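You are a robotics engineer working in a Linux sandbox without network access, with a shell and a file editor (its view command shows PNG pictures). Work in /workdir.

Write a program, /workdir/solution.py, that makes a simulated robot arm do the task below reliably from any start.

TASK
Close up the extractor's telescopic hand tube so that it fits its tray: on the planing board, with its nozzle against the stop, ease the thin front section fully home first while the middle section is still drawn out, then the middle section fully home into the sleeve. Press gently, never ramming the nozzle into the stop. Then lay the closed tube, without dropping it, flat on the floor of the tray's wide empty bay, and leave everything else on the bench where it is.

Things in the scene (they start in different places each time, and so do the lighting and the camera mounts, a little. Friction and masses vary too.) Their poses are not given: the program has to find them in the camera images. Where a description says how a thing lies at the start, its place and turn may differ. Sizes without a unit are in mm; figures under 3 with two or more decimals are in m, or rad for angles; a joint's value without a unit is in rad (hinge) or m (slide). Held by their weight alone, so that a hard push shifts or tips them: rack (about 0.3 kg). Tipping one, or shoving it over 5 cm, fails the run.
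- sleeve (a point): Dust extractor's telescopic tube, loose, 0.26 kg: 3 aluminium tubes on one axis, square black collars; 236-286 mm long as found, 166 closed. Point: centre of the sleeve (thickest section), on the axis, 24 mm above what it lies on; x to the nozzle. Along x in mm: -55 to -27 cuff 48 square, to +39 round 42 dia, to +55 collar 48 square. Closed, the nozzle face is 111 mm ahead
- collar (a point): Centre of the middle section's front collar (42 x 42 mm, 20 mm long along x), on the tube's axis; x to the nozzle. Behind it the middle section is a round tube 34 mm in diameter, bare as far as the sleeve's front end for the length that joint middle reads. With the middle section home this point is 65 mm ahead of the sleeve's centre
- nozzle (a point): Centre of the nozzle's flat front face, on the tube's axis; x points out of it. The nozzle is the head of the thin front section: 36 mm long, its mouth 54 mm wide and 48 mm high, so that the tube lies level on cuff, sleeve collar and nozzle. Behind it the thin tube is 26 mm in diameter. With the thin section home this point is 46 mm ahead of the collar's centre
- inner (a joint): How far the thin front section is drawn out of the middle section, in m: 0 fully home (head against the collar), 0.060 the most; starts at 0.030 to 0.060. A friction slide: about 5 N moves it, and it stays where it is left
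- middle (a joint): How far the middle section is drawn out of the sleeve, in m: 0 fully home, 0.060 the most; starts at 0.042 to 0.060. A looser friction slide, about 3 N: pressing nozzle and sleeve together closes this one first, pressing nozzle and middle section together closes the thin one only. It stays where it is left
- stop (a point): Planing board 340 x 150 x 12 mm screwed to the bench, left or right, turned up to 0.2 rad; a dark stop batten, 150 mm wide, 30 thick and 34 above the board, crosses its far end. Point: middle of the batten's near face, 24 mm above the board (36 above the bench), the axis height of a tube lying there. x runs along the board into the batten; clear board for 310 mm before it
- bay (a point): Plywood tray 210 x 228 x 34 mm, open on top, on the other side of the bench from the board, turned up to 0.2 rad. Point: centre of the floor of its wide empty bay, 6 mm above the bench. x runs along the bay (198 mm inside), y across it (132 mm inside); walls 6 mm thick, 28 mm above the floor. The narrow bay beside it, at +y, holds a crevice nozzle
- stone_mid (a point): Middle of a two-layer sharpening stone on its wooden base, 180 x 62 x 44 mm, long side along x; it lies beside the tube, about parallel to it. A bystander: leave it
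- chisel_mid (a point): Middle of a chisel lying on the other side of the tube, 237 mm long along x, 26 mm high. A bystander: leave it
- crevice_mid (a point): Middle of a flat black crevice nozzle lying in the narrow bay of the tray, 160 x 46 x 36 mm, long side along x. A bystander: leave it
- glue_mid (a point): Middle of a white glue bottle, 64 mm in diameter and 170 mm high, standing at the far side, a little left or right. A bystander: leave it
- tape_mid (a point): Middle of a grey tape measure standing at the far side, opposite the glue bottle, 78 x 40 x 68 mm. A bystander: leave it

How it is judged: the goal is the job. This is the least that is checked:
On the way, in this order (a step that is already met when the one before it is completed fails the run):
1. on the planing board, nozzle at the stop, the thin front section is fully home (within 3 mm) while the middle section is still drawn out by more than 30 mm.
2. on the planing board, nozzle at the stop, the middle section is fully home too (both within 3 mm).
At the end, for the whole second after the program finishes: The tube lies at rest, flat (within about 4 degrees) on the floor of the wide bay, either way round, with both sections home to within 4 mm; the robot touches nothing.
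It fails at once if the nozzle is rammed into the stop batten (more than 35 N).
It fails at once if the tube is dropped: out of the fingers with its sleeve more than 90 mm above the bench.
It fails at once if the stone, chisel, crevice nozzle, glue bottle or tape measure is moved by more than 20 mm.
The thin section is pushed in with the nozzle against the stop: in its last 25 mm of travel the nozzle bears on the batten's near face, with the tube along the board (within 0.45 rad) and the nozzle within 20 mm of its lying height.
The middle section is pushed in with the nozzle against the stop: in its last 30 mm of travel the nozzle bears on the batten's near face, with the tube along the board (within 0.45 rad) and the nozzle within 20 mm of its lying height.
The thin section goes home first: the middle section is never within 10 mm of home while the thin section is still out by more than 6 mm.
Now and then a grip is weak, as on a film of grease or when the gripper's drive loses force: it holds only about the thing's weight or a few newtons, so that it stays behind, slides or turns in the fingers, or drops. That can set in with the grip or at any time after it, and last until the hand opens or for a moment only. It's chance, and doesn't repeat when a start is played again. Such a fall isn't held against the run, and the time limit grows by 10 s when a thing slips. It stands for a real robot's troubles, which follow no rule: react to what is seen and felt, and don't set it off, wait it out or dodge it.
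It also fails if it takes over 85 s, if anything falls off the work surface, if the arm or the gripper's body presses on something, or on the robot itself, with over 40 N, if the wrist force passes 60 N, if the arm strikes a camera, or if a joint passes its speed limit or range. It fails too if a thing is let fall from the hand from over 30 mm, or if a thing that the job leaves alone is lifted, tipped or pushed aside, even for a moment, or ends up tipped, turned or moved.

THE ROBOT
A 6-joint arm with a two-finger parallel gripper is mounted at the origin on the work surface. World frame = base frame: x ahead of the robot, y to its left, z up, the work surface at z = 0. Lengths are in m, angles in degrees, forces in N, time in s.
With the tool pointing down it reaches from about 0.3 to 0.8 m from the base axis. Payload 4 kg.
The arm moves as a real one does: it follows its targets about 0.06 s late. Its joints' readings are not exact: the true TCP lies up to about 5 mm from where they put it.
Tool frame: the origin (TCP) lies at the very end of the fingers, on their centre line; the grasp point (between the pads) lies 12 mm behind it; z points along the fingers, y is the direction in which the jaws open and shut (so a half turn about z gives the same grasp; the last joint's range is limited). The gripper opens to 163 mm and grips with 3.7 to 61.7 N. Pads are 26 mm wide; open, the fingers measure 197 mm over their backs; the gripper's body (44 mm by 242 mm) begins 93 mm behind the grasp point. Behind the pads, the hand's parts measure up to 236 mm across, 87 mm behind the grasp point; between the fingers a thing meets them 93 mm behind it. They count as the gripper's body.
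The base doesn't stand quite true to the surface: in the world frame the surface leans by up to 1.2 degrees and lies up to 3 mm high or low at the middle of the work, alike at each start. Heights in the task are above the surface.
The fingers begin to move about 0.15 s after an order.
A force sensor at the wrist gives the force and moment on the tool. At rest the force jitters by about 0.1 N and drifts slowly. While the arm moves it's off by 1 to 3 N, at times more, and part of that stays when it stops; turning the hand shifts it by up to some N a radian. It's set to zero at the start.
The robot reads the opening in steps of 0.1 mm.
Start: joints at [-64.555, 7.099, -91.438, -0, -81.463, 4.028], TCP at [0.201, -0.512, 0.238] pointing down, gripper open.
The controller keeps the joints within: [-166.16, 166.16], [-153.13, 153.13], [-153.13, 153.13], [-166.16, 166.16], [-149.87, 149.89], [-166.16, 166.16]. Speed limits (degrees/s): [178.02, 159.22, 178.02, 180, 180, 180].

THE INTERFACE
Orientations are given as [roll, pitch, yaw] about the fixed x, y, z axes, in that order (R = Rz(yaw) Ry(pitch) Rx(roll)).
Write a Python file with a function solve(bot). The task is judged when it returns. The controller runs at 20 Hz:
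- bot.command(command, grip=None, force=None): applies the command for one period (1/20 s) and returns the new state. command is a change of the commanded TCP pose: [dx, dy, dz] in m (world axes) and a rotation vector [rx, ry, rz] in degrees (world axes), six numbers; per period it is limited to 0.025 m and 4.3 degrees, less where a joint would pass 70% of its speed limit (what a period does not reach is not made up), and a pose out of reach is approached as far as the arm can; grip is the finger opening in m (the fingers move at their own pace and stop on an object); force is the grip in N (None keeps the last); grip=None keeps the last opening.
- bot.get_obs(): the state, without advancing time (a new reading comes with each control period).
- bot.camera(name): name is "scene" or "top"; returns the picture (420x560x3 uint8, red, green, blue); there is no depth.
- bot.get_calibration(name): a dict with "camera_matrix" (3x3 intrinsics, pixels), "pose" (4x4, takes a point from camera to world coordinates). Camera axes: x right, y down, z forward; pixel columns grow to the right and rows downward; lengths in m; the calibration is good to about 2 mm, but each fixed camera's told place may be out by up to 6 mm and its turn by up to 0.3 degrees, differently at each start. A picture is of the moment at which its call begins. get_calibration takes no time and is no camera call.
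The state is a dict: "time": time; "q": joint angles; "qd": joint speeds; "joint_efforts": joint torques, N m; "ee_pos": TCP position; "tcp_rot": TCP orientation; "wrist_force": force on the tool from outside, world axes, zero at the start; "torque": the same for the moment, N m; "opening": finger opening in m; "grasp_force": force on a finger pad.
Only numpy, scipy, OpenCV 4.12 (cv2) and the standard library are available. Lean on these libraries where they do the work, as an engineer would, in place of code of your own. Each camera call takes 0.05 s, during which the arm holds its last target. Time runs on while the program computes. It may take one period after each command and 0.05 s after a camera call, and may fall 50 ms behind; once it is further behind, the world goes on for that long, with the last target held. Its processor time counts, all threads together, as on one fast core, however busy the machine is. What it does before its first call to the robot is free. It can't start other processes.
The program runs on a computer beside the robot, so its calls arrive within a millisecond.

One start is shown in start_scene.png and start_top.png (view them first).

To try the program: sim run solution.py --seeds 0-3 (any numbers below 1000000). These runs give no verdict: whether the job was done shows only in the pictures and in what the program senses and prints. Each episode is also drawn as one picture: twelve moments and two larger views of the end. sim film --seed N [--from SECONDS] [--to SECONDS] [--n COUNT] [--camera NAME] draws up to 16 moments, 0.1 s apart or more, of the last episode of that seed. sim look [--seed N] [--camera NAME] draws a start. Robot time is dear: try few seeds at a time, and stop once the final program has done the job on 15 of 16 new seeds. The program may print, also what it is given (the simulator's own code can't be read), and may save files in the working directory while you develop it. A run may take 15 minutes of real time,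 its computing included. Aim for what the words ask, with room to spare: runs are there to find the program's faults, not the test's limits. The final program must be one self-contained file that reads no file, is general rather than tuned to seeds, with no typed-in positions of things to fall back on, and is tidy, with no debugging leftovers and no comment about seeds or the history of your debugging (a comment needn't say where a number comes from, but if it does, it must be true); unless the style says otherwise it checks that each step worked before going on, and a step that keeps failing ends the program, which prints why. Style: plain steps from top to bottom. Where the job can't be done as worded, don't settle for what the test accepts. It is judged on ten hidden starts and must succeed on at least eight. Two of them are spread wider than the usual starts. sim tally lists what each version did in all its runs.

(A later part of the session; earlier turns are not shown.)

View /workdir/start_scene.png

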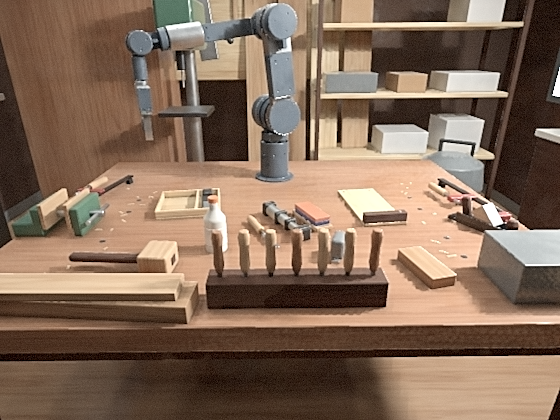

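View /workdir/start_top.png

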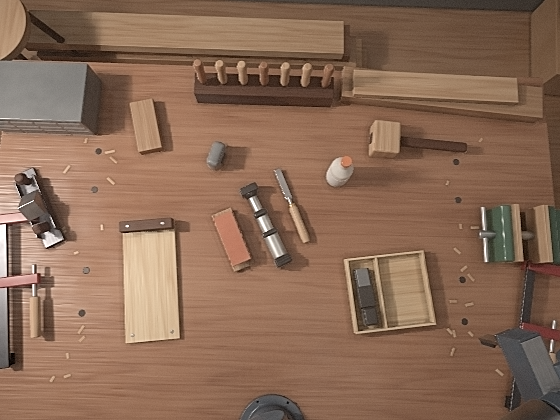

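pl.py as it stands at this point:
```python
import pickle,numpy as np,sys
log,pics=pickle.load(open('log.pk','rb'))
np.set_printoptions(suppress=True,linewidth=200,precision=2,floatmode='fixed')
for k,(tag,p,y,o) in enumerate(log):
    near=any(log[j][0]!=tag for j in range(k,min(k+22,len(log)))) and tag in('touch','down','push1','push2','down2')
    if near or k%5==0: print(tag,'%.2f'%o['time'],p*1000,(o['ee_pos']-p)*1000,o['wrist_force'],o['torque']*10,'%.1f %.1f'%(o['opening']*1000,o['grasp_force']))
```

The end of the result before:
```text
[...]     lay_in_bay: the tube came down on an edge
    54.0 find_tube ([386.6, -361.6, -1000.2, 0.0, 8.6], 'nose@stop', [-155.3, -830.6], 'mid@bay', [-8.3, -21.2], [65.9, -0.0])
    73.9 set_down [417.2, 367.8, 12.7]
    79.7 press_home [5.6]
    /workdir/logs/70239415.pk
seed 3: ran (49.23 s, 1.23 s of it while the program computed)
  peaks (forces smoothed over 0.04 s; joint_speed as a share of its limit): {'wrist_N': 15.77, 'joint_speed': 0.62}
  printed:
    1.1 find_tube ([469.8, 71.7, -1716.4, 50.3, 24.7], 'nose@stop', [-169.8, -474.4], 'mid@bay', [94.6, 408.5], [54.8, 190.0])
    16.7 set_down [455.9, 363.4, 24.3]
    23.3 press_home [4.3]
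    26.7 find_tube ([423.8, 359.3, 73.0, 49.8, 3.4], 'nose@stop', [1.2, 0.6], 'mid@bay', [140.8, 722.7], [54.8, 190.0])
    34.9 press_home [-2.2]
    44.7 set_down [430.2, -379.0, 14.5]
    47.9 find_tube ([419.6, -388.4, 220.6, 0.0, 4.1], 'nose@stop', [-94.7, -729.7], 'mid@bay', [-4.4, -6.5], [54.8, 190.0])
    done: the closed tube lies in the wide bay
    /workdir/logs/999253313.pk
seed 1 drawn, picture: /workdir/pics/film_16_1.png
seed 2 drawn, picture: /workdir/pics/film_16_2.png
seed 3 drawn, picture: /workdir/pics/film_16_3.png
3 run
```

```bash
cd /workdir; cat > pl.py <<'E'
import pickle,numpy as np,sys
log,pics=pickle.load(open('logs/%s.pk'%sys.argv[1],'rb')); t0,t1,n=float(sys.argv[2]),float(sys.argv[3]),int(sys.argv[4])
np.set_printoptions(suppress=True,linewidth=250,precision=1,floatmode='fixed')
last=None
for k,(tag,p,o,m) in enumerate(log):
    if tag!=last and t0<o['time']<t1: print('#',tag); last=tag
    if t0<o['time']<t1 and k%n==0: print('%.2f'%o['time'],p*1000,(o['ee_pos']-p[:3])*1000,o['wrist_force'],'%.3f %.3f'%(m.real,m.imag),'%.1f %.1f'%(o['opening']*1000,o['grasp_force']))
E
python3 pl.py 89845834 35 48 4; python3 pl.py 89845834 48 100 100; echo; python3 pl.py 70239415 18 24 4;  python3 pl.py 70239415 35 51 3
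```

View /workdir/pics/film_16_2.png

View /workdir/pics/film_16_1.png

```text
# close_middle_section/g/press_home/slide
35.08 [ 430.6 -433.8   22.1  -13.8] [-0.0 -0.1  0.3] [-2.5  3.1 -1.2] 0.167 0.640 41.4 40.0
35.27 [ 432.0 -433.9   22.0  -13.8] [-0.0 -0.1  0.3] [-2.6  3.3 -0.8] 0.163 0.642 41.4 40.0
35.48 [ 433.4 -433.9   22.0  -13.8] [-0.0 -0.1  0.3] [-2.6  3.2 -0.3] 0.170 0.657 41.4 40.0
35.67 [ 434.8 -434.0   22.0  -13.8] [-0.6  0.1  0.3] [-7.5  2.7  2.4] -0.035 1.256 41.4 40.0
# close_middle_section/g/press_home/wait
35.88 [ 436.2 -434.0   22.1  -13.8] [-1.8  0.3  0.2] [-13.1   2.9   5.4] -0.111 2.504 41.4 40.0
36.08 [ 436.2 -434.0   22.1  -13.8] [-1.8  0.3  0.2] [-13.3   3.0   6.2] -0.119 2.787 41.4 40.0
# close_middle_section/g/press_home/slide
36.27 [ 435.2 -434.0   22.2  -13.8] [-0.8  0.3  0.1] [-13.4   2.9   6.0] -0.118 2.793 41.4 40.0
36.48 [ 433.2 -433.9   22.5  -13.8] [ 1.1  0.3 -0.0] [-5.6  0.4 -1.1] -0.437 1.349 41.4 40.0
# lay_in_bay/move/follow
36.67 [ 431.2 -433.8   22.4  -13.8] [2.6 0.7 0.1] [ 1.5  1.8 -2.1] -0.059 0.208 41.4 40.0
# lay_in_bay/carry/move/follow
36.88 [ 425.2 -433.6   28.2  -13.8] [ 0.5  0.6 -0.5] [ 0.8  1.6 -2.7] 0.020 0.122 41.4 40.0
37.08 [ 425.2 -433.6   48.9  -13.8] [-1.2  1.5 -2.4] [ 0.8  1.8 -2.9] 0.022 0.058 41.4 40.0
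37.27 [ 425.2 -433.6   67.7  -13.8] [ 1.3 -1.0  2.4] [ 0.6  2.3 -0.3] -0.006 0.016 41.4 40.0
# lay_in_bay/carry/wait
37.48 [ 425.2 -433.6   68.0  -13.8] [ 1.1 -1.0  2.6] [ 1.0  2.3 -2.3] 0.016 0.047 41.4 40.0
# lay_in_bay/carry/follow
# lay_in_bay/carry/wait
37.67 [ 424.3 -431.2   68.0  -14.0] [-0.7 -1.1 -0.1] [ 0.9  2.8 -2.5] -0.013 -0.001 41.4 40.0
37.88 [ 424.3 -431.2   68.0  -14.0] [-1.5 -0.4 -0.6] [ 0.7  2.0 -2.4] 0.005 0.019 41.4 40.0
# lay_in_bay/carry/follow
38.08 [ 424.0 -430.3   68.0  -14.1] [-0.7 -1.1  0.3] [ 0.6  2.0 -2.5] -0.016 0.034 41.4 40.0
# lay_in_bay/carry/wait
38.27 [ 423.5 -428.7   68.0  -14.3] [-0.5  0.2  0.6] [ 1.7  2.1 -2.3] 0.032 0.044 41.4 40.0
38.48 [ 423.5 -428.7   68.0  -14.3] [-0.4  0.2  0.6] [ 1.2  1.9 -2.5] -0.001 0.030 41.4 40.0
# lay_in_bay/carry/follow
# lay_in_bay/carry/wait
38.67 [ 422.6 -426.2   68.0  -14.6] [ 0.3 -0.3  0.0] [ 0.9  2.7 -2.7] -0.003 -0.008 41.4 40.0
38.88 [ 422.6 -426.2   68.0  -14.6] [-0.0  0.2  0.1] [ 0.9  2.0 -2.2] 0.012 0.022 41.4 40.0
# lay_in_bay/carry/follow
39.08 [ 422.3 -425.4   68.0  -14.7] [ 0.3 -0.5  0.2] [ 0.8  2.0 -2.3] 0.001 0.020 41.4 40.0
# lay_in_bay/carry/wait
39.27 [ 420.9 -421.2   68.0  -15.1] [-0.6  0.8  0.5] [ 0.3  2.6 -2.5] 0.073 0.066 41.4 40.0
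39.48 [ 420.9 -421.2   68.0  -15.1] [-0.5  0.7  0.6] [ 0.9  2.2 -2.6] -0.010 0.002 41.4 40.0
# lay_in_bay/carry/follow
39.67 [ 420.0 -418.8   68.0  -15.4] [ 0.9 -1.4  0.5] [ 1.0  1.6 -2.1] -0.014 0.047 41.4 40.0
# lay_in_bay/carry/wait
39.88 [ 419.1 -416.3   68.0  -15.6] [-0.0  0.1  0.2] [ 0.5  1.9 -1.9] 0.040 0.053 41.4 40.0
40.08 [ 419.1 -416.3   68.0  -15.6] [-0.0  0.2  0.2] [ 0.5  2.1 -2.4] 0.005 0.025 41.4 40.0
# lay_in_bay/carry/follow
# lay_in_bay/carry/wait
40.27 [ 418.3 -413.8   68.0  -15.9] [ 0.2 -0.4  0.3] [ 1.0  2.4 -2.4] -0.014 0.001 41.4 40.0
40.48 [ 418.3 -413.8   68.0  -15.9] [-0.0  0.0  0.5] [ 0.5  2.3 -2.5] 0.003 0.020 41.4 40.0
# lay_in_bay/carry/follow
40.67 [ 418.0 -413.0   68.0  -16.0] [ 0.3 -0.6  0.4] [ 0.7  1.4 -2.6] -0.018 0.032 41.4 40.0
# lay_in_bay/carry/wait
40.88 [ 416.6 -408.8   68.0  -16.4] [-0.6  0.9  0.2] [ 0.4  2.9 -2.1] 0.075 0.059 41.4 40.0
41.08 [ 416.6 -408.8   68.0  -16.4] [-0.5  0.8  0.3] [ 0.9  2.1 -2.2] -0.015 0.008 41.4 40.0
# lay_in_bay/carry/follow
41.27 [ 415.8 -406.3   68.0  -16.7] [ 0.8 -1.4  0.4] [ 1.6  1.5 -2.0] -0.014 0.032 41.4 40.0
# lay_in_bay/carry/wait
41.48 [ 415.0 -403.8   68.0  -17.0] [0.1 0.0 0.5] [ 0.6  1.8 -1.4] 0.038 0.041 41.4 40.0
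41.67 [ 415.0 -403.8   68.0  -17.0] [0.1 0.0 0.5] [ 0.7  2.3 -2.2] 0.002 0.026 41.4 40.0
# lay_in_bay/carry/follow
# lay_in_bay/carry/wait
41.88 [ 414.1 -401.3   68.0  -17.3] [ 0.1 -0.3  0.0] [ 0.9  2.0 -2.4] -0.005 -0.003 41.4 40.0
42.08 [ 414.1 -401.3   68.0  -17.3] [-0.1  0.1  0.2] [ 0.7  2.4 -2.2] 0.003 0.017 41.4 40.0
# lay_in_bay/carry/follow
42.27 [ 413.9 -400.5   68.0  -17.3] [ 0.3 -0.5  0.3] [ 1.5  1.8 -1.7] -0.015 0.031 41.4 40.0
# lay_in_bay/carry/wait
42.48 [ 413.3 -398.9   68.0  -17.5] [-0.0  0.2  0.5] [ 1.2  2.1 -2.1] 0.015 0.037 41.4 40.0
42.67 [ 413.3 -398.9   68.0  -17.5] [-0.1  0.2  0.5] [ 0.6  2.3 -2.5] 0.009 0.029 41.4 40.0
# lay_in_bay/carry/follow
# lay_in_bay/carry/wait
42.88 [ 412.5 -396.4   68.0  -17.8] [ 0.1 -0.2  0.1] [ 0.6  2.4 -2.7] -0.007 -0.003 41.4 40.0
43.08 [ 412.5 -396.4   68.0  -17.8] [-0.1  0.2  0.2] [ 0.7  2.2 -2.4] 0.000 0.017 41.4 40.0
# lay_in_bay/carry/follow
43.27 [ 412.2 -395.5   68.0  -17.9] [ 0.2 -0.5  0.3] [ 0.9  1.4 -2.3] -0.012 0.025 41.4 40.0
# lay_in_bay/carry/wait
43.48 [ 411.7 -393.9   68.0  -18.1] [-0.0  0.1  0.5] [ 1.1  2.1 -2.0] 0.026 0.038 41.4 40.0
43.67 [ 411.7 -393.9   68.0  -18.1] [-0.1  0.1  0.5] [ 0.8  2.2 -2.4] -0.001 0.028 41.4 40.0
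# lay_in_bay/carry/follow
# lay_in_bay/carry/wait
43.88 [ 410.9 -391.4   68.0  -18.3] [ 0.1 -0.2  0.1] [ 0.6  2.1 -2.2] -0.005 -0.006 41.4 40.0
44.08 [ 410.9 -391.4   68.0  -18.3] [-0.1  0.2  0.2] [ 0.6  1.9 -2.3] 0.000 0.020 41.4 40.0
# lay_in_bay/carry/follow
44.27 [ 410.6 -390.5   68.0  -18.4] [ 0.3 -0.5  0.4] [ 0.3  1.7 -2.3] -0.013 0.022 41.4 40.0
# lay_in_bay/carry/wait
44.48 [ 409.3 -386.4   68.0  -18.9] [-0.4  0.7  0.6] [ 0.6  2.7 -2.4] 0.070 0.057 41.4 40.0
44.67 [ 409.3 -386.4   68.0  -18.9] [-0.3  0.6  0.7] [ 1.1  2.0 -2.7] -0.008 0.013 41.4 40.0
# lay_in_bay/carry/follow
44.88 [ 408.5 -383.9   68.0  -19.2] [ 0.9 -1.4  0.5] [ 1.5  0.8 -2.5] -0.023 0.040 41.4 40.0
# lay_in_bay/carry/wait
45.08 [ 407.7 -381.4   68.0  -19.4] [-0.1  0.2  0.1] [ 0.9  2.1 -2.1] 0.038 0.052 41.4 40.0
45.27 [ 407.7 -381.4   68.0  -19.4] [-0.1  0.2  0.1] [ 0.7  2.1 -2.2] 0.007 0.032 41.4 40.0
# lay_in_bay/carry/follow
# lay_in_bay/carry/wait
45.48 [ 406.9 -378.9   68.0  -19.7] [ 0.3 -0.5  0.3] [ 0.7  2.5 -1.8] -0.006 -0.008 41.4 40.0
45.67 [ 406.9 -378.9   68.0  -19.7] [ 0.1 -0.1  0.6] [ 0.7  2.0 -2.4] -0.002 0.023 41.4 40.0
# lay_in_bay/carry/follow
45.88 [ 406.6 -378.0   68.0  -19.8] [ 0.3 -0.5  0.4] [ 0.6  1.2 -2.3] -0.030 0.026 41.4 40.0
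# lay_in_bay/carry/wait
46.08 [ 406.1 -376.4   68.0  -20.0] [-0.3  0.4  0.1] [ 0.7  2.1 -2.3] 0.033 0.041 41.4 40.0
46.27 [ 406.1 -376.4   68.0  -20.0] [-0.3  0.4  0.1] [ 0.4  2.0 -2.4] 0.006 0.025 41.4 40.0
# lay_in_bay/carry/follow
# lay_in_bay/carry/wait
46.48 [ 405.4 -373.8   68.0  -20.3] [ 0.4 -0.4  0.4] [ 0.6  2.8 -1.9] -0.005 -0.007 41.4 40.0
46.67 [ 405.4 -373.8   68.0  -20.3] [ 0.2 -0.1  0.6] [ 0.7  2.0 -2.3] 0.001 0.014 41.4 40.0
# lay_in_bay/carry/follow
46.88 [ 405.1 -373.0   68.0  -20.4] [ 0.3 -0.5  0.5] [ 0.9  1.9 -2.2] -0.022 0.013 41.4 40.0
# lay_in_bay/carry/wait
47.08 [ 403.8 -368.8   68.0  -20.8] [-0.7  0.9  0.0] [ 0.6  3.0 -2.5] 0.071 0.063 41.4 40.0
47.27 [ 403.8 -368.8   68.0  -20.8] [-0.6  0.8  0.2] [ 0.7  2.1 -2.2] -0.009 0.009 41.4 40.0
# lay_in_bay/carry/follow
47.48 [ 403.0 -366.3   68.0  -21.1] [ 0.8 -1.3  0.4] [ 1.3  1.3 -1.9] -0.019 0.041 41.4 40.0
# lay_in_bay/carry/wait
47.67 [ 402.3 -363.8   68.0  -21.4] [ 0.2 -0.0  0.6] [ 1.0  1.8 -2.0] 0.032 0.047 41.4 40.0
47.88 [ 402.3 -363.8   68.0  -21.4] [ 0.2 -0.0  0.6] [ 0.9  2.3 -2.2] 0.007 0.033 41.4 40.0
# lay_in_bay/carry/follow
# lay_in_bay/carry/wait
# lay_in_bay/carry/follow
# lay_in_bay/carry/wait
# lay_in_bay/carry/follow
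# lay_in_bay/carry/wait
# lay_in_bay/carry/follow
# lay_in_bay/carry/wait
# lay_in_bay/carry/follow
# lay_in_bay/carry/wait
# lay_in_bay/carry/follow
# lay_in_bay/carry/wait
# lay_in_bay/carry/follow
# lay_in_bay/carry/wait
51.48 [ 395.6 -341.1   68.0  -23.9] [-0.2  0.2  0.1] [ 0.7  2.2 -2.4] 0.004 0.027 41.4 40.0
# lay_in_bay/carry/follow
# lay_in_bay/carry/wait
# lay_in_bay/carry/follow
# lay_in_bay/carry/wait
# lay_in_bay/carry/follow
# lay_in_bay/carry/wait
# lay_in_bay/carry/follow
# lay_in_bay/carry/wait
# lay_in_bay/carry/follow
# lay_in_bay/carry/wait
# lay_in_bay/carry/follow
# lay_in_bay/carry/wait
# lay_in_bay/carry/follow
# lay_in_bay/carry/wait
# lay_in_bay/carry/follow
# lay_in_bay/carry/wait
# lay_in_bay/carry/follow
# lay_in_bay/carry/wait
# lay_in_bay/carry/follow
# lay_in_bay/carry/wait
56.48 [ 386.0 -305.7   68.0  -27.8] [-0.2  0.3  0.1] [ 0.9  1.7 -2.0] 0.021 0.040 41.4 40.0
# lay_in_bay/carry/follow
# lay_in_bay/carry/wait
# lay_in_bay/carry/follow
# lay_in_bay/carry/wait
# lay_in_bay/carry/follow
# lay_in_bay/carry/wait
# lay_in_bay/carry/follow
# lay_in_bay/carry/wait
# lay_in_bay/carry/follow
# lay_in_bay/carry/wait
# lay_in_bay/carry/follow
# lay_in_bay/carry/wait
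# lay_in_bay/carry/follow
# lay_in_bay/carry/wait
# lay_in_bay/carry/follow
# lay_in_bay/carry/wait
# lay_in_bay/carry/follow
# lay_in_bay/carry/wait
# lay_in_bay/carry/follow
61.48 [ 377.8 -271.7   68.0  -31.6] [ 0.2 -0.4  0.4] [ 0.8  1.4 -2.3] -0.026 0.036 41.4 40.0
# lay_in_bay/carry/wait
# lay_in_bay/carry/follow
# lay_in_bay/carry/wait
# lay_in_bay/carry/follow
# lay_in_bay/carry/wait
# lay_in_bay/carry/follow
# lay_in_bay/carry/wait
# lay_in_bay/carry/follow
# lay_in_bay/carry/wait
# lay_in_bay/carry/follow
# lay_in_bay/carry/wait
# lay_in_bay/carry/follow
# lay_in_bay/carry/wait
# lay_in_bay/carry/follow
# lay_in_bay/carry/wait
# lay_in_bay/carry/follow
# lay_in_bay/carry/wait
# lay_in_bay/carry/follow
# lay_in_bay/carry/wait
66.47 [ 370.8 -239.2   68.0  -35.3] [-0.3  0.4  0.2] [ 0.9  2.0 -2.2] -0.009 0.008 41.4 40.0
# lay_in_bay/carry/follow
# lay_in_bay/carry/wait
# lay_in_bay/carry/follow
# lay_in_bay/carry/wait
# lay_in_bay/carry/follow
# lay_in_bay/carry/wait
# lay_in_bay/carry/follow
# lay_in_bay/carry/wait
# lay_in_bay/carry/follow
# lay_in_bay/carry/wait
# lay_in_bay/carry/follow
# lay_in_bay/carry/wait
# lay_in_bay/carry/follow
# lay_in_bay/carry/wait
# lay_in_bay/carry/follow
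# lay_in_bay/carry/wait
# lay_in_bay/carry/follow
# lay_in_bay/carry/wait
# lay_in_bay/carry/follow
# lay_in_bay/carry/wait
71.47 [ 363.3 -197.8   68.0  -40.0] [ 0.3 -1.3  0.1] [ 1.4  2.8 -2.2] -0.064 0.001 41.4 40.0
# lay_in_bay/carry/follow
# lay_in_bay/carry/wait
# lay_in_bay/carry/follow
# lay_in_bay/carry/wait
# lay_in_bay/carry/follow
# lay_in_bay/carry/wait
# lay_in_bay/carry/follow
# lay_in_bay/carry/wait
# lay_in_bay/carry/follow
# lay_in_bay/carry/wait
# lay_in_bay/carry/follow
# lay_in_bay/carry/wait
# lay_in_bay/carry/follow
# lay_in_bay/carry/wait
# lay_in_bay/carry/follow
# lay_in_bay/carry/wait
# lay_in_bay/carry/follow
# lay_in_bay/carry/wait
76.47 [ 357.9 -161.5   68.0  -44.3] [-0.1  0.2  0.3] [ 0.6  2.0 -2.3] -0.011 0.015 41.4 40.0
# lay_in_bay/carry/follow
# lay_in_bay/carry/wait
# lay_in_bay/carry/follow
# lay_in_bay/carry/wait
# lay_in_bay/carry/follow
# lay_in_bay/carry/wait
# lay_in_bay/carry/follow
# lay_in_bay/carry/wait
# lay_in_bay/carry/follow
# lay_in_bay/carry/wait
# lay_in_bay/carry/follow
# lay_in_bay/carry/wait
# lay_in_bay/carry/follow
# lay_in_bay/carry/wait
# lay_in_bay/carry/follow
# lay_in_bay/carry/wait
# lay_in_bay/carry/follow
# lay_in_bay/carry/wait
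# lay_in_bay/carry/follow
# lay_in_bay/carry/wait
81.47 [ 353.7 -125.0   68.0  -48.5] [-0.0 -0.2  0.2] [ 0.4  2.6 -2.9] 0.023 0.017 41.4 40.0
# lay_in_bay/carry/follow
# lay_in_bay/carry/wait
# lay_in_bay/carry/follow
# lay_in_bay/carry/wait
# lay_in_bay/carry/follow
# lay_in_bay/carry/wait
# lay_in_bay/carry/follow
# lay_in_bay/carry/wait
# lay_in_bay/carry/follow
# lay_in_bay/carry/wait
# lay_in_bay/carry/follow
# lay_in_bay/carry/wait
# lay_in_bay/carry/follow
# lay_in_bay/carry/wait
# lay_in_bay/carry/follow
# lay_in_bay/carry/wait
# lay_in_bay/carry/follow
# lay_in_bay/carry/wait
# lay_in_bay/carry/follow
86.47 [351.1 -93.6  68.0 -52.3] [-0.1  0.4  0.4] [ 0.5  2.0 -2.2] -0.001 0.026 41.4 40.0
# lay_in_bay/carry/wait
# lay_in_bay/carry/follow
# lay_in_bay/carry/wait
# lay_in_bay/carry/follow
# lay_in_bay/carry/wait
# lay_in_bay/carry/follow
# lay_in_bay/carry/wait
# lay_in_bay/carry/follow
# lay_in_bay/carry/wait
# lay_in_bay/carry/follow
# lay_in_bay/carry/wait
# lay_in_bay/carry/follow
# lay_in_bay/carry/wait
# lay_in_bay/carry/follow
# lay_in_bay/carry/wait
# lay_in_bay/carry/follow
# lay_in_bay/carry/wait
# lay_in_bay/carry/follow
# lay_in_bay/carry/wait
91.47 [349.2 -54.3  68.0 -57.0] [ 0.2 -0.2  0.4] [ 0.9  2.3 -2.3] 0.009 0.028 41.4 40.0
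# lay_in_bay/carry/follow
# lay_in_bay/carry/wait
# lay_in_bay/carry/follow
# lay_in_bay/carry/wait
# lay_in_bay/carry/follow
# lay_in_bay/carry/wait
# lay_in_bay/carry/follow
# lay_in_bay/carry/wait
# lay_in_bay/carry/follow
# lay_in_bay/carry/wait
# lay_in_bay/carry/follow
# lay_in_bay/carry/wait
# lay_in_bay/carry/follow
# lay_in_bay/carry/wait

# close_thin_section/g/set_down/lower/wait
# close_thin_section/regrip/set_fingers
18.19 [ 400.3  366.7   26.5 3207.5] [ 0.2  0.1 -1.0] [-0.6 -2.0  9.6] 0.081 -0.354 33.4 40.0
# close_thin_section/regrip/set_fingers/wait
18.39 [ 400.3  366.7   26.5 3207.5] [ 0.1 -0.0 -1.2] [-1.4 -0.3 -0.3] 0.000 0.026 45.6 0.0
18.59 [ 400.3  366.7   26.5 3207.5] [-0.2 -0.3 -1.1] [-1.2 -0.2 -0.2] -0.007 -0.005 59.8 0.0
# close_thin_section/regrip/move/follow
# close_thin_section/regrip/shut_on/set_fingers
18.79 [ 400.3  366.7   26.5 3207.5] [-0.1 -0.2 -0.2] [-1.1  0.1  0.3] -0.003 -0.001 60.0 0.0
# close_thin_section/regrip/shut_on/set_fingers/wait
18.99 [ 400.3  366.7   26.5 3207.5] [-0.1 -0.2  0.1] [-1.0  0.1  0.1] 0.000 0.004 47.9 0.0
19.19 [ 400.3  366.7   26.5 3207.5] [-0.1 -0.2  0.1] [-0.9 -0.1 -0.2] 0.015 0.030 33.4 40.0
# close_thin_section/g/press_home/slide
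19.39 [ 402.4  366.9   26.5 3207.5] [-2.2 -0.3  0.3] [-1.3 -0.2 -2.7] -0.045 0.023 33.4 40.0
19.59 [ 405.2  367.1   26.4 3207.5] [-2.3  0.3  0.2] [-6.9 -0.7 -1.1] -0.063 -1.012 33.4 40.0
19.79 [ 408.0  367.2   26.4 3207.5] [-1.6  0.3  0.2] [-6.9  0.3  0.6] -0.198 -1.104 33.4 40.0
19.99 [ 410.8  367.4   26.4 3207.5] [-1.7  0.3  0.1] [-6.8 -0.1 -0.2] -0.244 -1.095 33.4 40.0
20.19 [ 413.6  367.6   26.4 3207.5] [-1.7  0.3  0.1] [-6.6  0.4 -0.1] -0.257 -1.093 33.4 40.0
20.39 [ 416.3  367.8   26.4 3207.5] [-1.7  0.3  0.1] [-6.6  0.5 -0.5] -0.269 -1.099 33.4 40.0
20.59 [ 419.1  368.0   26.4 3207.5] [-1.7  0.3  0.1] [-6.7  0.4 -0.5] -0.280 -1.088 33.4 40.0
20.79 [ 421.9  368.2   26.4 3207.5] [-1.7  0.3  0.1] [-6.7  1.0 -0.3] -0.280 -1.088 33.4 40.0
20.99 [ 424.7  368.4   26.4 3207.5] [-1.7  0.3  0.1] [-6.7  0.5 -0.5] -0.299 -1.083 33.4 40.0
21.19 [ 427.5  368.5   26.3 3207.5] [-1.7  0.4  0.1] [-7.2  0.7 -0.4] -0.308 -1.086 33.4 40.0
21.39 [ 430.3  368.7   26.3 3207.5] [-1.7  0.4  0.1] [-6.7  0.6 -0.6] -0.326 -1.083 33.4 40.0
21.59 [ 433.1  368.9   26.3 3207.5] [-1.7  0.4  0.1] [-7.1  0.2 -0.3] -0.346 -1.090 33.4 40.0
21.79 [ 435.9  369.1   26.3 3207.5] [-1.7  0.4  0.1] [-6.9  0.5 -0.6] -0.346 -1.089 33.4 40.0
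21.99 [ 438.7  369.3   26.3 3207.5] [-1.7  0.4  0.1] [-6.3  0.3 -0.6] -0.366 -1.085 33.4 40.0
22.19 [ 441.5  369.5   26.2 3207.5] [-1.7  0.4  0.1] [-6.9  1.0 -0.3] -0.375 -1.079 33.4 40.0
22.39 [ 444.3  369.6   26.2 3207.5] [-1.7  0.5  0.1] [-6.3  0.3 -0.1] -0.389 -1.078 33.4 40.0
22.59 [ 447.1  369.8   26.2 3207.5] [-1.8  0.4  0.1] [-6.6  0.1 -0.5] -0.356 -1.083 33.4 40.0
22.79 [ 449.9  370.0   26.2 3207.5] [-1.8  0.5  0.1] [-7.2  0.4 -0.1] -0.378 -1.081 33.4 40.0
# close_thin_section/g/press_home/wait
22.99 [ 452.7  370.2   26.1 3207.5] [-3.0  0.0  0.0] [-16.2   1.3   5.7] -0.824 -2.326 33.4 40.1
23.19 [ 452.7  370.2   26.1 3207.5] [-3.0  0.1  0.0] [-16.6   0.7   7.1] -0.662 -3.000 33.4 40.1
# close_thin_section/g/press_home/slide
23.39 [ 451.7  370.1   26.3 3207.5] [-2.0  0.1 -0.1] [-16.5   0.8   7.0] -0.657 -3.002 33.4 40.1
23.59 [ 449.7  370.0   26.5 3207.5] [-0.2 -0.1 -0.2] [-3.9  0.3 -2.4] -0.259 -0.867 33.4 40.0
# close_thin_section/let_go_and_look/set_fingers
# close_thin_section/let_go_and_look/set_fingers/wait
23.79 [ 448.7  369.9   26.5 3207.5] [ 0.6 -0.2  0.2] [-1.4 -0.2 -2.0] 0.004 0.065 33.4 40.0
23.99 [ 448.7  369.9   26.5 3207.5] [ 0.8 -0.1  0.8] [-1.3 -0.3  0.1] -0.010 0.007 60.8 0.0
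# close_middle_section/g/press_home/slide
35.08 [ 451.2  375.3   25.5 3195.5] [-0.6 -0.3  0.3] [-10.3  -1.0   2.5] -0.061 -1.395 41.4 39.9
35.23 [ 452.3  375.4   25.6 3195.5] [-1.5 -0.4  0.2] [-14.1  -1.5   4.7] -0.045 -2.301 41.4 39.9
# close_middle_section/g/press_home/wait
35.38 [ 452.6  375.4   25.7 3195.5] [-1.8 -0.5  0.2] [-15.3  -2.1   6.5] -0.034 -2.856 41.4 39.9
35.53 [ 452.6  375.4   25.7 3195.5] [-1.8 -0.5  0.2] [-15.6  -1.5   6.4] -0.054 -2.839 41.4 39.9
# close_middle_section/g/press_home/slide
35.68 [ 451.6  375.3   25.8 3195.5] [-0.8 -0.4 -0.0] [-15.3  -1.6   6.6] -0.051 -2.838 41.4 39.9
35.83 [ 450.1  375.2   26.1 3195.5] [ 0.6 -0.4 -0.1] [-7.3  1.0 -1.4] -0.194 -2.081 41.4 39.9
# lay_in_bay/move/follow
35.98 [ 448.6  375.1   26.0 3195.5] [ 1.8 -0.6  0.1] [-1.2 -0.4 -3.1] -0.133 -0.595 41.4 39.9
# lay_in_bay/carry/move/follow
36.13 [ 442.7  374.7   29.3 3195.5] [ 1.4 -1.0 -0.6] [-2.5  0.4 -4.1] 0.019 -0.060 41.4 39.9
36.28 [ 442.7  374.7   40.5 3195.5] [-1.3 -2.0 -2.3] [-2.7  0.6 -4.4] 0.008 -0.019 41.4 39.9
36.43 [ 442.7  374.7   58.5 3195.5] [-0.6 -0.8 -1.3] [-1.5 -1.3 -3.8] 0.003 -0.001 41.4 39.9
# lay_in_bay/carry/wait
36.58 [ 442.7  374.7   68.0 3195.5] [1.3 1.4 3.1] [-0.6  0.2 -1.3] -0.016 0.018 41.4 39.9
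36.73 [ 442.7  374.7   68.0 3195.5] [1.1 1.2 2.8] [-1.1 -0.0 -2.5] -0.001 0.002 41.4 39.9
# lay_in_bay/carry/follow
36.88 [ 440.1  375.2   68.0 3194.0] [1.7 0.9 1.4] [ 0.2 -0.5 -2.9] -0.005 0.058 41.4 39.9
# lay_in_bay/carry/wait
37.03 [ 437.5  375.5   68.0 3192.4] [-1.4 -0.6 -0.9] [-1.5 -0.3 -2.7] -0.001 -0.076 41.4 39.9
37.18 [ 437.5  375.5   68.0 3192.4] [-1.3 -0.6 -0.6] [-1.0 -0.5 -2.9] -0.015 0.018 41.4 39.9
# lay_in_bay/carry/follow
37.33 [ 437.5  375.5   68.0 3192.4] [-0.9 -0.3 -0.4] [-1.0  0.1 -3.0] -0.011 0.011 41.4 39.9
# lay_in_bay/carry/wait
37.48 [ 432.3  374.9   68.0 3189.4] [1.9 0.4 0.6] [-1.3  0.2 -2.5] -0.027 0.092 41.4 39.9
37.63 [ 432.3  374.9   68.0 3189.4] [-0.3 -0.4  1.0] [-1.2 -0.4 -2.5] 0.012 -0.036 41.4 39.9
37.78 [ 432.3  374.9   68.0 3189.4] [-0.3 -0.4  1.0] [-1.0 -0.3 -2.6] -0.012 0.017 41.4 39.9
# lay_in_bay/carry/follow
37.93 [ 431.5  374.6   68.0 3188.9] [0.5 0.1 0.9] [-0.9 -0.2 -2.0] 0.015 -0.007 41.4 39.9
# lay_in_bay/carry/wait
38.08 [ 427.5  373.0   68.0 3186.5] [-0.1 -0.1 -0.6] [-1.8 -0.7 -2.5] -0.022 -0.002 41.4 39.9
38.23 [ 427.5  373.0   68.0 3186.5] [-0.7 -0.5 -0.2] [-1.3 -0.7 -2.5] -0.033 0.022 41.4 39.9
38.38 [ 427.5  373.0   68.0 3186.5] [-0.7 -0.5 -0.2] [-1.3 -0.2 -2.6] 0.001 -0.009 41.4 39.9
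# lay_in_bay/carry/follow
38.53 [ 425.2  371.7   68.0 3185.1] [1.3 0.8 0.3] [-0.6  0.7 -2.9] -0.009 0.049 41.4 39.9
# lay_in_bay/carry/wait
38.68 [ 423.2  370.0   68.0 3183.8] [-0.2 -0.3  0.8] [-1.7 -0.3 -3.1] 0.048 -0.063 41.4 39.9
38.83 [ 423.2  370.0   68.0 3183.8] [-0.2 -0.3  1.0] [-0.8 -0.1 -3.0] -0.024 0.024 41.4 39.9
# lay_in_bay/carry/follow
38.98 [ 423.2  370.0   68.0 3183.8] [-0.2 -0.3  0.9] [-1.2 -0.2 -2.8] -0.003 -0.001 41.4 39.9
# lay_in_bay/carry/wait
39.13 [ 419.5  366.3   68.0 3181.5] [ 1.4  1.4 -0.2] [-0.3  0.0 -3.1] -0.071 0.077 41.4 39.9
39.28 [ 419.5  366.3   68.0 3181.5] [-0.6 -0.6 -0.1] [-1.2 -0.2 -2.6] 0.042 -0.038 41.4 39.9
39.43 [ 419.5  366.3   68.0 3181.5] [-0.6 -0.7 -0.2] [-1.1 -0.4 -3.0] -0.004 0.006 41.4 39.9
# lay_in_bay/carry/follow
39.58 [ 418.9  365.7   68.0 3181.2] [ 0.1  0.1 -0.0] [-1.2 -0.4 -2.9] -0.010 0.003 41.4 39.9
# lay_in_bay/carry/wait
39.73 [ 416.3  362.2   68.0 3179.5] [-0.0  0.7  0.6] [-1.8 -0.8 -2.4] -0.008 0.019 41.4 39.9
39.88 [ 416.3  362.2   68.0 3179.5] [-0.5  0.2  1.0] [-1.0  0.3 -2.7] -0.019 0.025 41.4 39.9
40.03 [ 416.3  362.2   68.0 3179.5] [-0.5  0.2  0.9] [-1.5 -0.2 -3.1] 0.003 0.003 41.4 39.9
# lay_in_bay/carry/follow
40.18 [ 414.8  360.0   68.0 3178.6] [0.5 1.8 0.4] [-1.1 -0.3 -3.2] -0.037 0.037 41.4 39.9
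# lay_in_bay/carry/wait
40.33 [ 413.5  357.8   68.0 3177.7] [-1.2 -0.1 -0.4] [-1.4 -0.6 -3.2] 0.055 -0.052 41.4 39.9
40.48 [ 413.5  357.8   68.0 3177.7] [-0.8 -0.4 -0.1] [-1.7 -0.2 -2.8] -0.018 0.029 41.4 39.9
# lay_in_bay/carry/follow
40.63 [ 413.5  357.8   68.0 3177.7] [-0.6 -0.7 -0.1] [-1.2 -0.3 -3.0] -0.001 0.003 41.4 39.9
# lay_in_bay/carry/wait
40.78 [ 411.0  353.2   68.0 3176.1] [1.5 1.7 0.4] [-0.1  0.2 -2.6] -0.075 0.059 41.4 39.9
40.93 [ 411.0  353.2   68.0 3176.1] [ 0.1 -0.4  0.9] [-0.8  0.3 -2.8] 0.035 -0.023 41.4 39.9
41.08 [ 411.0  353.2   68.0 3176.1] [ 0.1 -0.4  0.9] [-1.0 -0.2 -3.0] -0.011 0.008 41.4 39.9
# lay_in_bay/carry/follow
41.23 [ 410.6  352.4   68.0 3175.8] [0.5 0.3 0.8] [-1.0  0.1 -2.1] 0.001 0.001 41.4 39.9
# lay_in_bay/carry/wait
41.38 [ 408.8  348.4   68.0 3174.6] [-0.1 -0.3 -0.5] [-1.8 -0.9 -3.2] 0.012 0.014 41.4 39.9
41.53 [ 408.8  348.4   68.0 3174.6] [-0.4 -0.8 -0.0] [-0.8 -0.4 -2.6] -0.019 0.021 41.4 39.9
41.68 [ 408.8  348.4   68.0 3174.6] [-0.5 -0.8 -0.1] [-1.2 -0.1 -2.8] 0.006 -0.003 41.4 39.9
# lay_in_bay/carry/follow
41.83 [ 407.8  346.0   68.0 3173.9] [0.9 1.1 0.3] [-1.0  0.0 -3.2] -0.032 0.005 41.4 39.9
# lay_in_bay/carry/wait
41.98 [ 406.8  343.6   68.0 3173.3] [ 0.1 -0.3  0.7] [-1.7 -0.4 -3.0] 0.063 -0.028 41.4 39.9
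42.13 [ 406.8  343.6   68.0 3173.3] [ 0.1 -0.3  0.8] [-1.3  0.1 -2.7] -0.023 0.022 41.4 39.9
# lay_in_bay/carry/follow
42.28 [ 406.8  343.6   68.0 3173.3] [ 0.1 -0.3  0.8] [-1.5  0.1 -2.4] -0.004 0.002 41.4 39.9
# lay_in_bay/carry/wait
42.43 [ 405.0  338.6   68.0 3172.1] [ 0.9  1.4 -0.2] [-1.0 -0.5 -2.9] -0.088 0.047 41.4 39.9
42.58 [ 405.0  338.6   68.0 3172.1] [-0.4 -0.8 -0.0] [-0.8 -0.2 -2.1] 0.037 -0.025 41.4 39.9
42.73 [ 405.0  338.6   68.0 3172.1] [-0.4 -0.8 -0.1] [-1.3 -0.2 -2.5] -0.014 0.009 41.4 39.9
# lay_in_bay/carry/follow
42.88 [ 404.7  337.8   68.0 3171.9] [ 0.0 -0.0  0.0] [-0.8  0.0 -2.7] -0.016 0.004 41.4 39.9
# lay_in_bay/carry/wait
43.03 [ 403.4  333.7   68.0 3170.9] [0.4 0.2 0.5] [-1.3 -1.2 -2.6] 0.009 0.026 41.4 39.9
43.18 [ 403.4  333.7   68.0 3170.9] [ 0.1 -0.3  0.8] [-1.1 -0.2 -2.4] -0.027 0.034 41.4 39.9
43.33 [ 403.4  333.7   68.0 3170.9] [ 0.1 -0.3  0.8] [-1.3 -0.2 -3.0] 0.006 0.001 41.4 39.9
# lay_in_bay/carry/follow
43.48 [ 402.6  331.1   68.0 3170.4] [0.8 1.1 0.4] [-0.6  0.7 -3.0] -0.059 0.016 41.4 39.9
# lay_in_bay/carry/wait
43.63 [ 401.9  328.6   68.0 3169.9] [-0.4 -0.9 -0.2] [-1.2 -0.5 -2.7] 0.062 -0.028 41.4 39.9
43.78 [ 401.9  328.6   68.0 3169.9] [-0.4 -0.8 -0.0] [-0.9 -0.1 -2.7] -0.023 0.035 41.4 39.9
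# lay_in_bay/carry/follow
43.93 [ 401.9  328.6   68.0 3169.9] [-0.5 -0.7 -0.0] [-1.1 -0.4 -2.8] -0.010 -0.000 41.4 39.9
44.08 [ 400.5  323.6   68.0 3168.9] [1.0 1.7 0.4] [-0.1  0.1 -2.5] -0.073 0.041 41.4 39.9
44.23 [ 397.4  310.8   68.0 3166.6] [0.2 0.9 0.0] [-1.6  0.2 -3.5] -0.053 0.013 41.4 39.9
44.38 [ 393.4  290.2   68.0 3163.6] [-0.0  0.7  0.4] [-0.7  0.8 -2.6] -0.043 0.004 41.4 39.9
44.53 [ 389.3  262.1   68.0 3160.3] [-0.1  1.1  0.6] [-2.7 -0.1 -2.4] -0.045 0.002 41.4 39.9
44.68 [ 386.1  232.3   68.0 3157.4] [-0.3  0.7  0.8] [-1.4 -0.0 -3.0] -0.004 -0.005 41.4 39.9
44.83 [ 383.8  202.4   68.0 3155.1] [-0.2  0.9  0.8] [-1.8 -1.0 -3.1] -0.005 -0.003 41.4 39.9
44.98 [ 382.0  172.5   68.0 3153.0] [0.3 1.2 0.8] [-1.5 -2.1 -5.4] -0.011 -0.003 41.4 39.9
45.13 [ 380.8  142.5   68.0 3151.3] [0.9 1.5 0.8] [-1.2 -0.0 -1.8] -0.018 0.007 41.4 39.9
45.28 [ 379.9  112.5   68.0 3149.8] [0.9 1.5 0.8] [-2.3  0.9 -2.4] 0.003 -0.001 41.4 39.9
45.43 [ 379.4   82.5   68.0 3140.9] [0.9 1.4 0.8] [-2.4  0.4 -2.4] -0.006 -0.003 41.4 39.9
45.58 [ 379.1   52.5   68.0 3065.8] [0.9 1.4 0.8] [-2.4 -1.3 -3.6] 0.005 -0.003 41.4 39.9
45.73 [ 379.1   22.5   68.0 2988.3] [0.9 1.3 0.8] [-1.5 -0.6 -3.6] -0.005 -0.003 41.4 39.9
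45.88 [ 379.3   -7.5   68.0 2909.3] [0.8 1.2 0.8] [-2.1 -1.5 -2.6] -0.002 0.002 41.4 39.9
46.03 [ 379.7  -37.5   68.0 2830.1] [-1.5  1.1  0.0] [-2.6 -0.6 -2.8] -0.007 0.004 41.4 39.9
46.18 [ 380.3  -67.5   68.0 2751.7] [-2.7  1.3 -0.2] [ 0.1  0.3 -1.4] -0.000 -0.001 41.4 39.9
46.33 [ 381.0  -97.5   68.0 2675.1] [-2.9  1.5 -0.1] [-2.8 -0.5 -4.6] 0.003 0.003 41.4 39.9
46.48 [ 381.9 -127.5   68.0 2601.1] [-2.9  1.7 -0.1] [-2.3 -1.0 -2.9] -0.011 0.004 41.4 39.9
46.63 [ 382.9 -157.4   68.0 2530.5] [-3.0  1.8 -0.0] [-2.2 -1.9 -3.8] -0.000 0.004 41.4 39.9
46.78 [ 384.0 -187.4   68.0 2463.6] [-3.0  2.0  0.0] [-3.2 -0.6 -2.9] -0.010 0.002 41.4 39.9
46.93 [ 385.2 -217.4   68.0 2400.8] [-2.9  2.2  0.1] [ 0.3 -1.3 -4.0] -0.005 0.004 41.4 39.9
47.08 [ 386.5 -247.4   68.0 2342.1] [-2.8  2.3  0.2] [-1.0  0.3 -2.7] 0.002 0.005 41.4 39.9
47.23 [ 387.9 -277.3   68.0 2287.6] [-2.1  2.0  0.3] [-1.3  1.0 -4.2] 0.004 0.002 41.4 39.9
47.38 [ 389.4 -307.3   68.0 2237.0] [-1.7  1.8  0.4] [-2.3  0.1 -4.2] -0.001 0.006 41.4 39.9
47.53 [ 390.8 -334.4   68.0 2194.5] [-1.5  1.1  0.3] [-1.9 -0.2 -2.1] 0.026 0.039 41.4 39.9
47.68 [ 391.8 -353.2   68.0 2166.9] [-1.4  0.6  0.2] [-1.5  0.5 -2.4] 0.035 0.040 41.4 39.9
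# lay_in_bay/carry/wait
47.83 [ 392.3 -363.2   68.0 2152.6] [-0.3  0.1  0.3] [-1.4 -1.0 -2.3] 0.028 0.062 41.4 39.9
47.98 [ 392.3 -363.2   68.0 2152.6] [-0.3 -0.5  0.1] [-1.4  0.7 -2.9] -0.017 0.007 41.4 39.9
48.13 [ 392.3 -363.2   68.0 2152.6] [-0.4 -0.5  0.1] [-1.2  0.6 -2.9] -0.000 0.000 41.4 39.9
# lay_in_bay/carry/follow
48.28 [ 392.3 -363.2   68.0 2152.6] [-0.4 -0.4  0.1] [-1.3  0.5 -2.8] 0.002 0.009 41.4 39.9
48.43 [ 392.3 -363.3   68.0 2152.6] [-0.4 -0.4  0.1] [-1.1  0.6 -3.1] 0.001 0.005 41.4 39.9
48.58 [ 392.3 -363.3   68.0 2152.5] [-0.4 -0.3  0.1] [-1.1  0.6 -2.8] 0.002 0.009 41.4 39.9
48.73 [ 392.4 -363.5   68.0 2152.3] [-0.5 -0.1  0.1] [-1.3  0.6 -2.7] -0.003 0.008 41.4 39.9
48.88 [ 392.4 -363.6   68.0 2152.1] [-0.5  0.0  0.1] [-1.3  0.7 -2.9] 0.000 0.004 41.4 39.9
49.03 [ 392.4 -363.8   68.0 2151.9] [-0.5  0.2  0.1] [-1.3  0.6 -2.7] -0.005 0.003 41.4 39.9
49.18 [ 392.4 -363.9   68.0 2151.7] [-0.3  0.2  0.3] [-1.4  0.7 -2.6] 0.002 -0.000 41.4 39.9
49.33 [ 392.4 -364.0   68.0 2151.6] [ 0.1 -0.1  0.7] [-1.1  0.7 -2.9] -0.003 0.014 41.4 39.9
# lay_in_bay/carry/wait
49.48 [ 392.4 -364.0   68.0 2151.5] [ 0.2 -0.1  0.8] [-1.4  0.6 -3.1] 0.003 0.003 41.4 39.9
49.63 [ 392.4 -364.0   68.0 2151.5] [ 0.2 -0.2  0.9] [-1.3  0.5 -3.0] -0.001 0.011 41.4 39.9
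# lay_in_bay/g/set_down/move/follow
49.78 [ 392.4 -364.0   60.5 2151.5] [ 1.7 -1.4  4.7] [-1.7  0.6 -1.7] 0.048 -0.110 41.4 39.9
# lay_in_bay/g/set_down/wait
49.93 [ 392.4 -364.0   52.0 2151.5] [ 0.1 -0.0 -0.5] [-1.2  0.7 -4.7] -0.035 0.075 41.4 39.9
# lay_in_bay/g/set_down/lower
50.08 [ 392.4 -364.0   51.3 2151.5] [-0.5  0.5 -1.3] [-1.5  0.1 -3.2] 0.009 -0.044 41.4 39.9
50.23 [ 392.4 -364.0   49.0 2151.5] [ 0.4 -0.3  0.6] [-1.1  0.2 -2.6] -0.007 0.016 41.4 39.9
50.38 [ 392.4 -364.0   46.8 2151.5] [ 0.6 -0.5  1.8] [-1.5  0.5 -2.3] 0.000 -0.003 41.4 39.9
50.53 [ 392.4 -364.0   44.5 2151.5] [ 0.5 -0.4  1.4] [-1.6  0.5 -2.6] -0.007 0.009 41.4 39.9
50.68 [ 392.4 -364.0   42.2 2151.5] [ 0.2 -0.2  1.1] [-3.5  4.1 25.2] -0.004 -0.002 41.4 39.9
# lay_in_bay/g/set_down/lower/wait
50.83 [ 392.4 -364.0   43.5 2151.5] [ 0.2 -0.2 -0.1] [-3.2  3.4 18.4] 0.062 -0.816 41.4 39.9
# let_go_and_look/set_fingers
# let_go_and_look/set_fingers/wait
50.98 [ 392.4 -364.0   43.5 2151.5] [ 0.2 -0.2 -0.1] [-2.9  3.4 18.5] 0.071 -0.720 41.4 39.9
```

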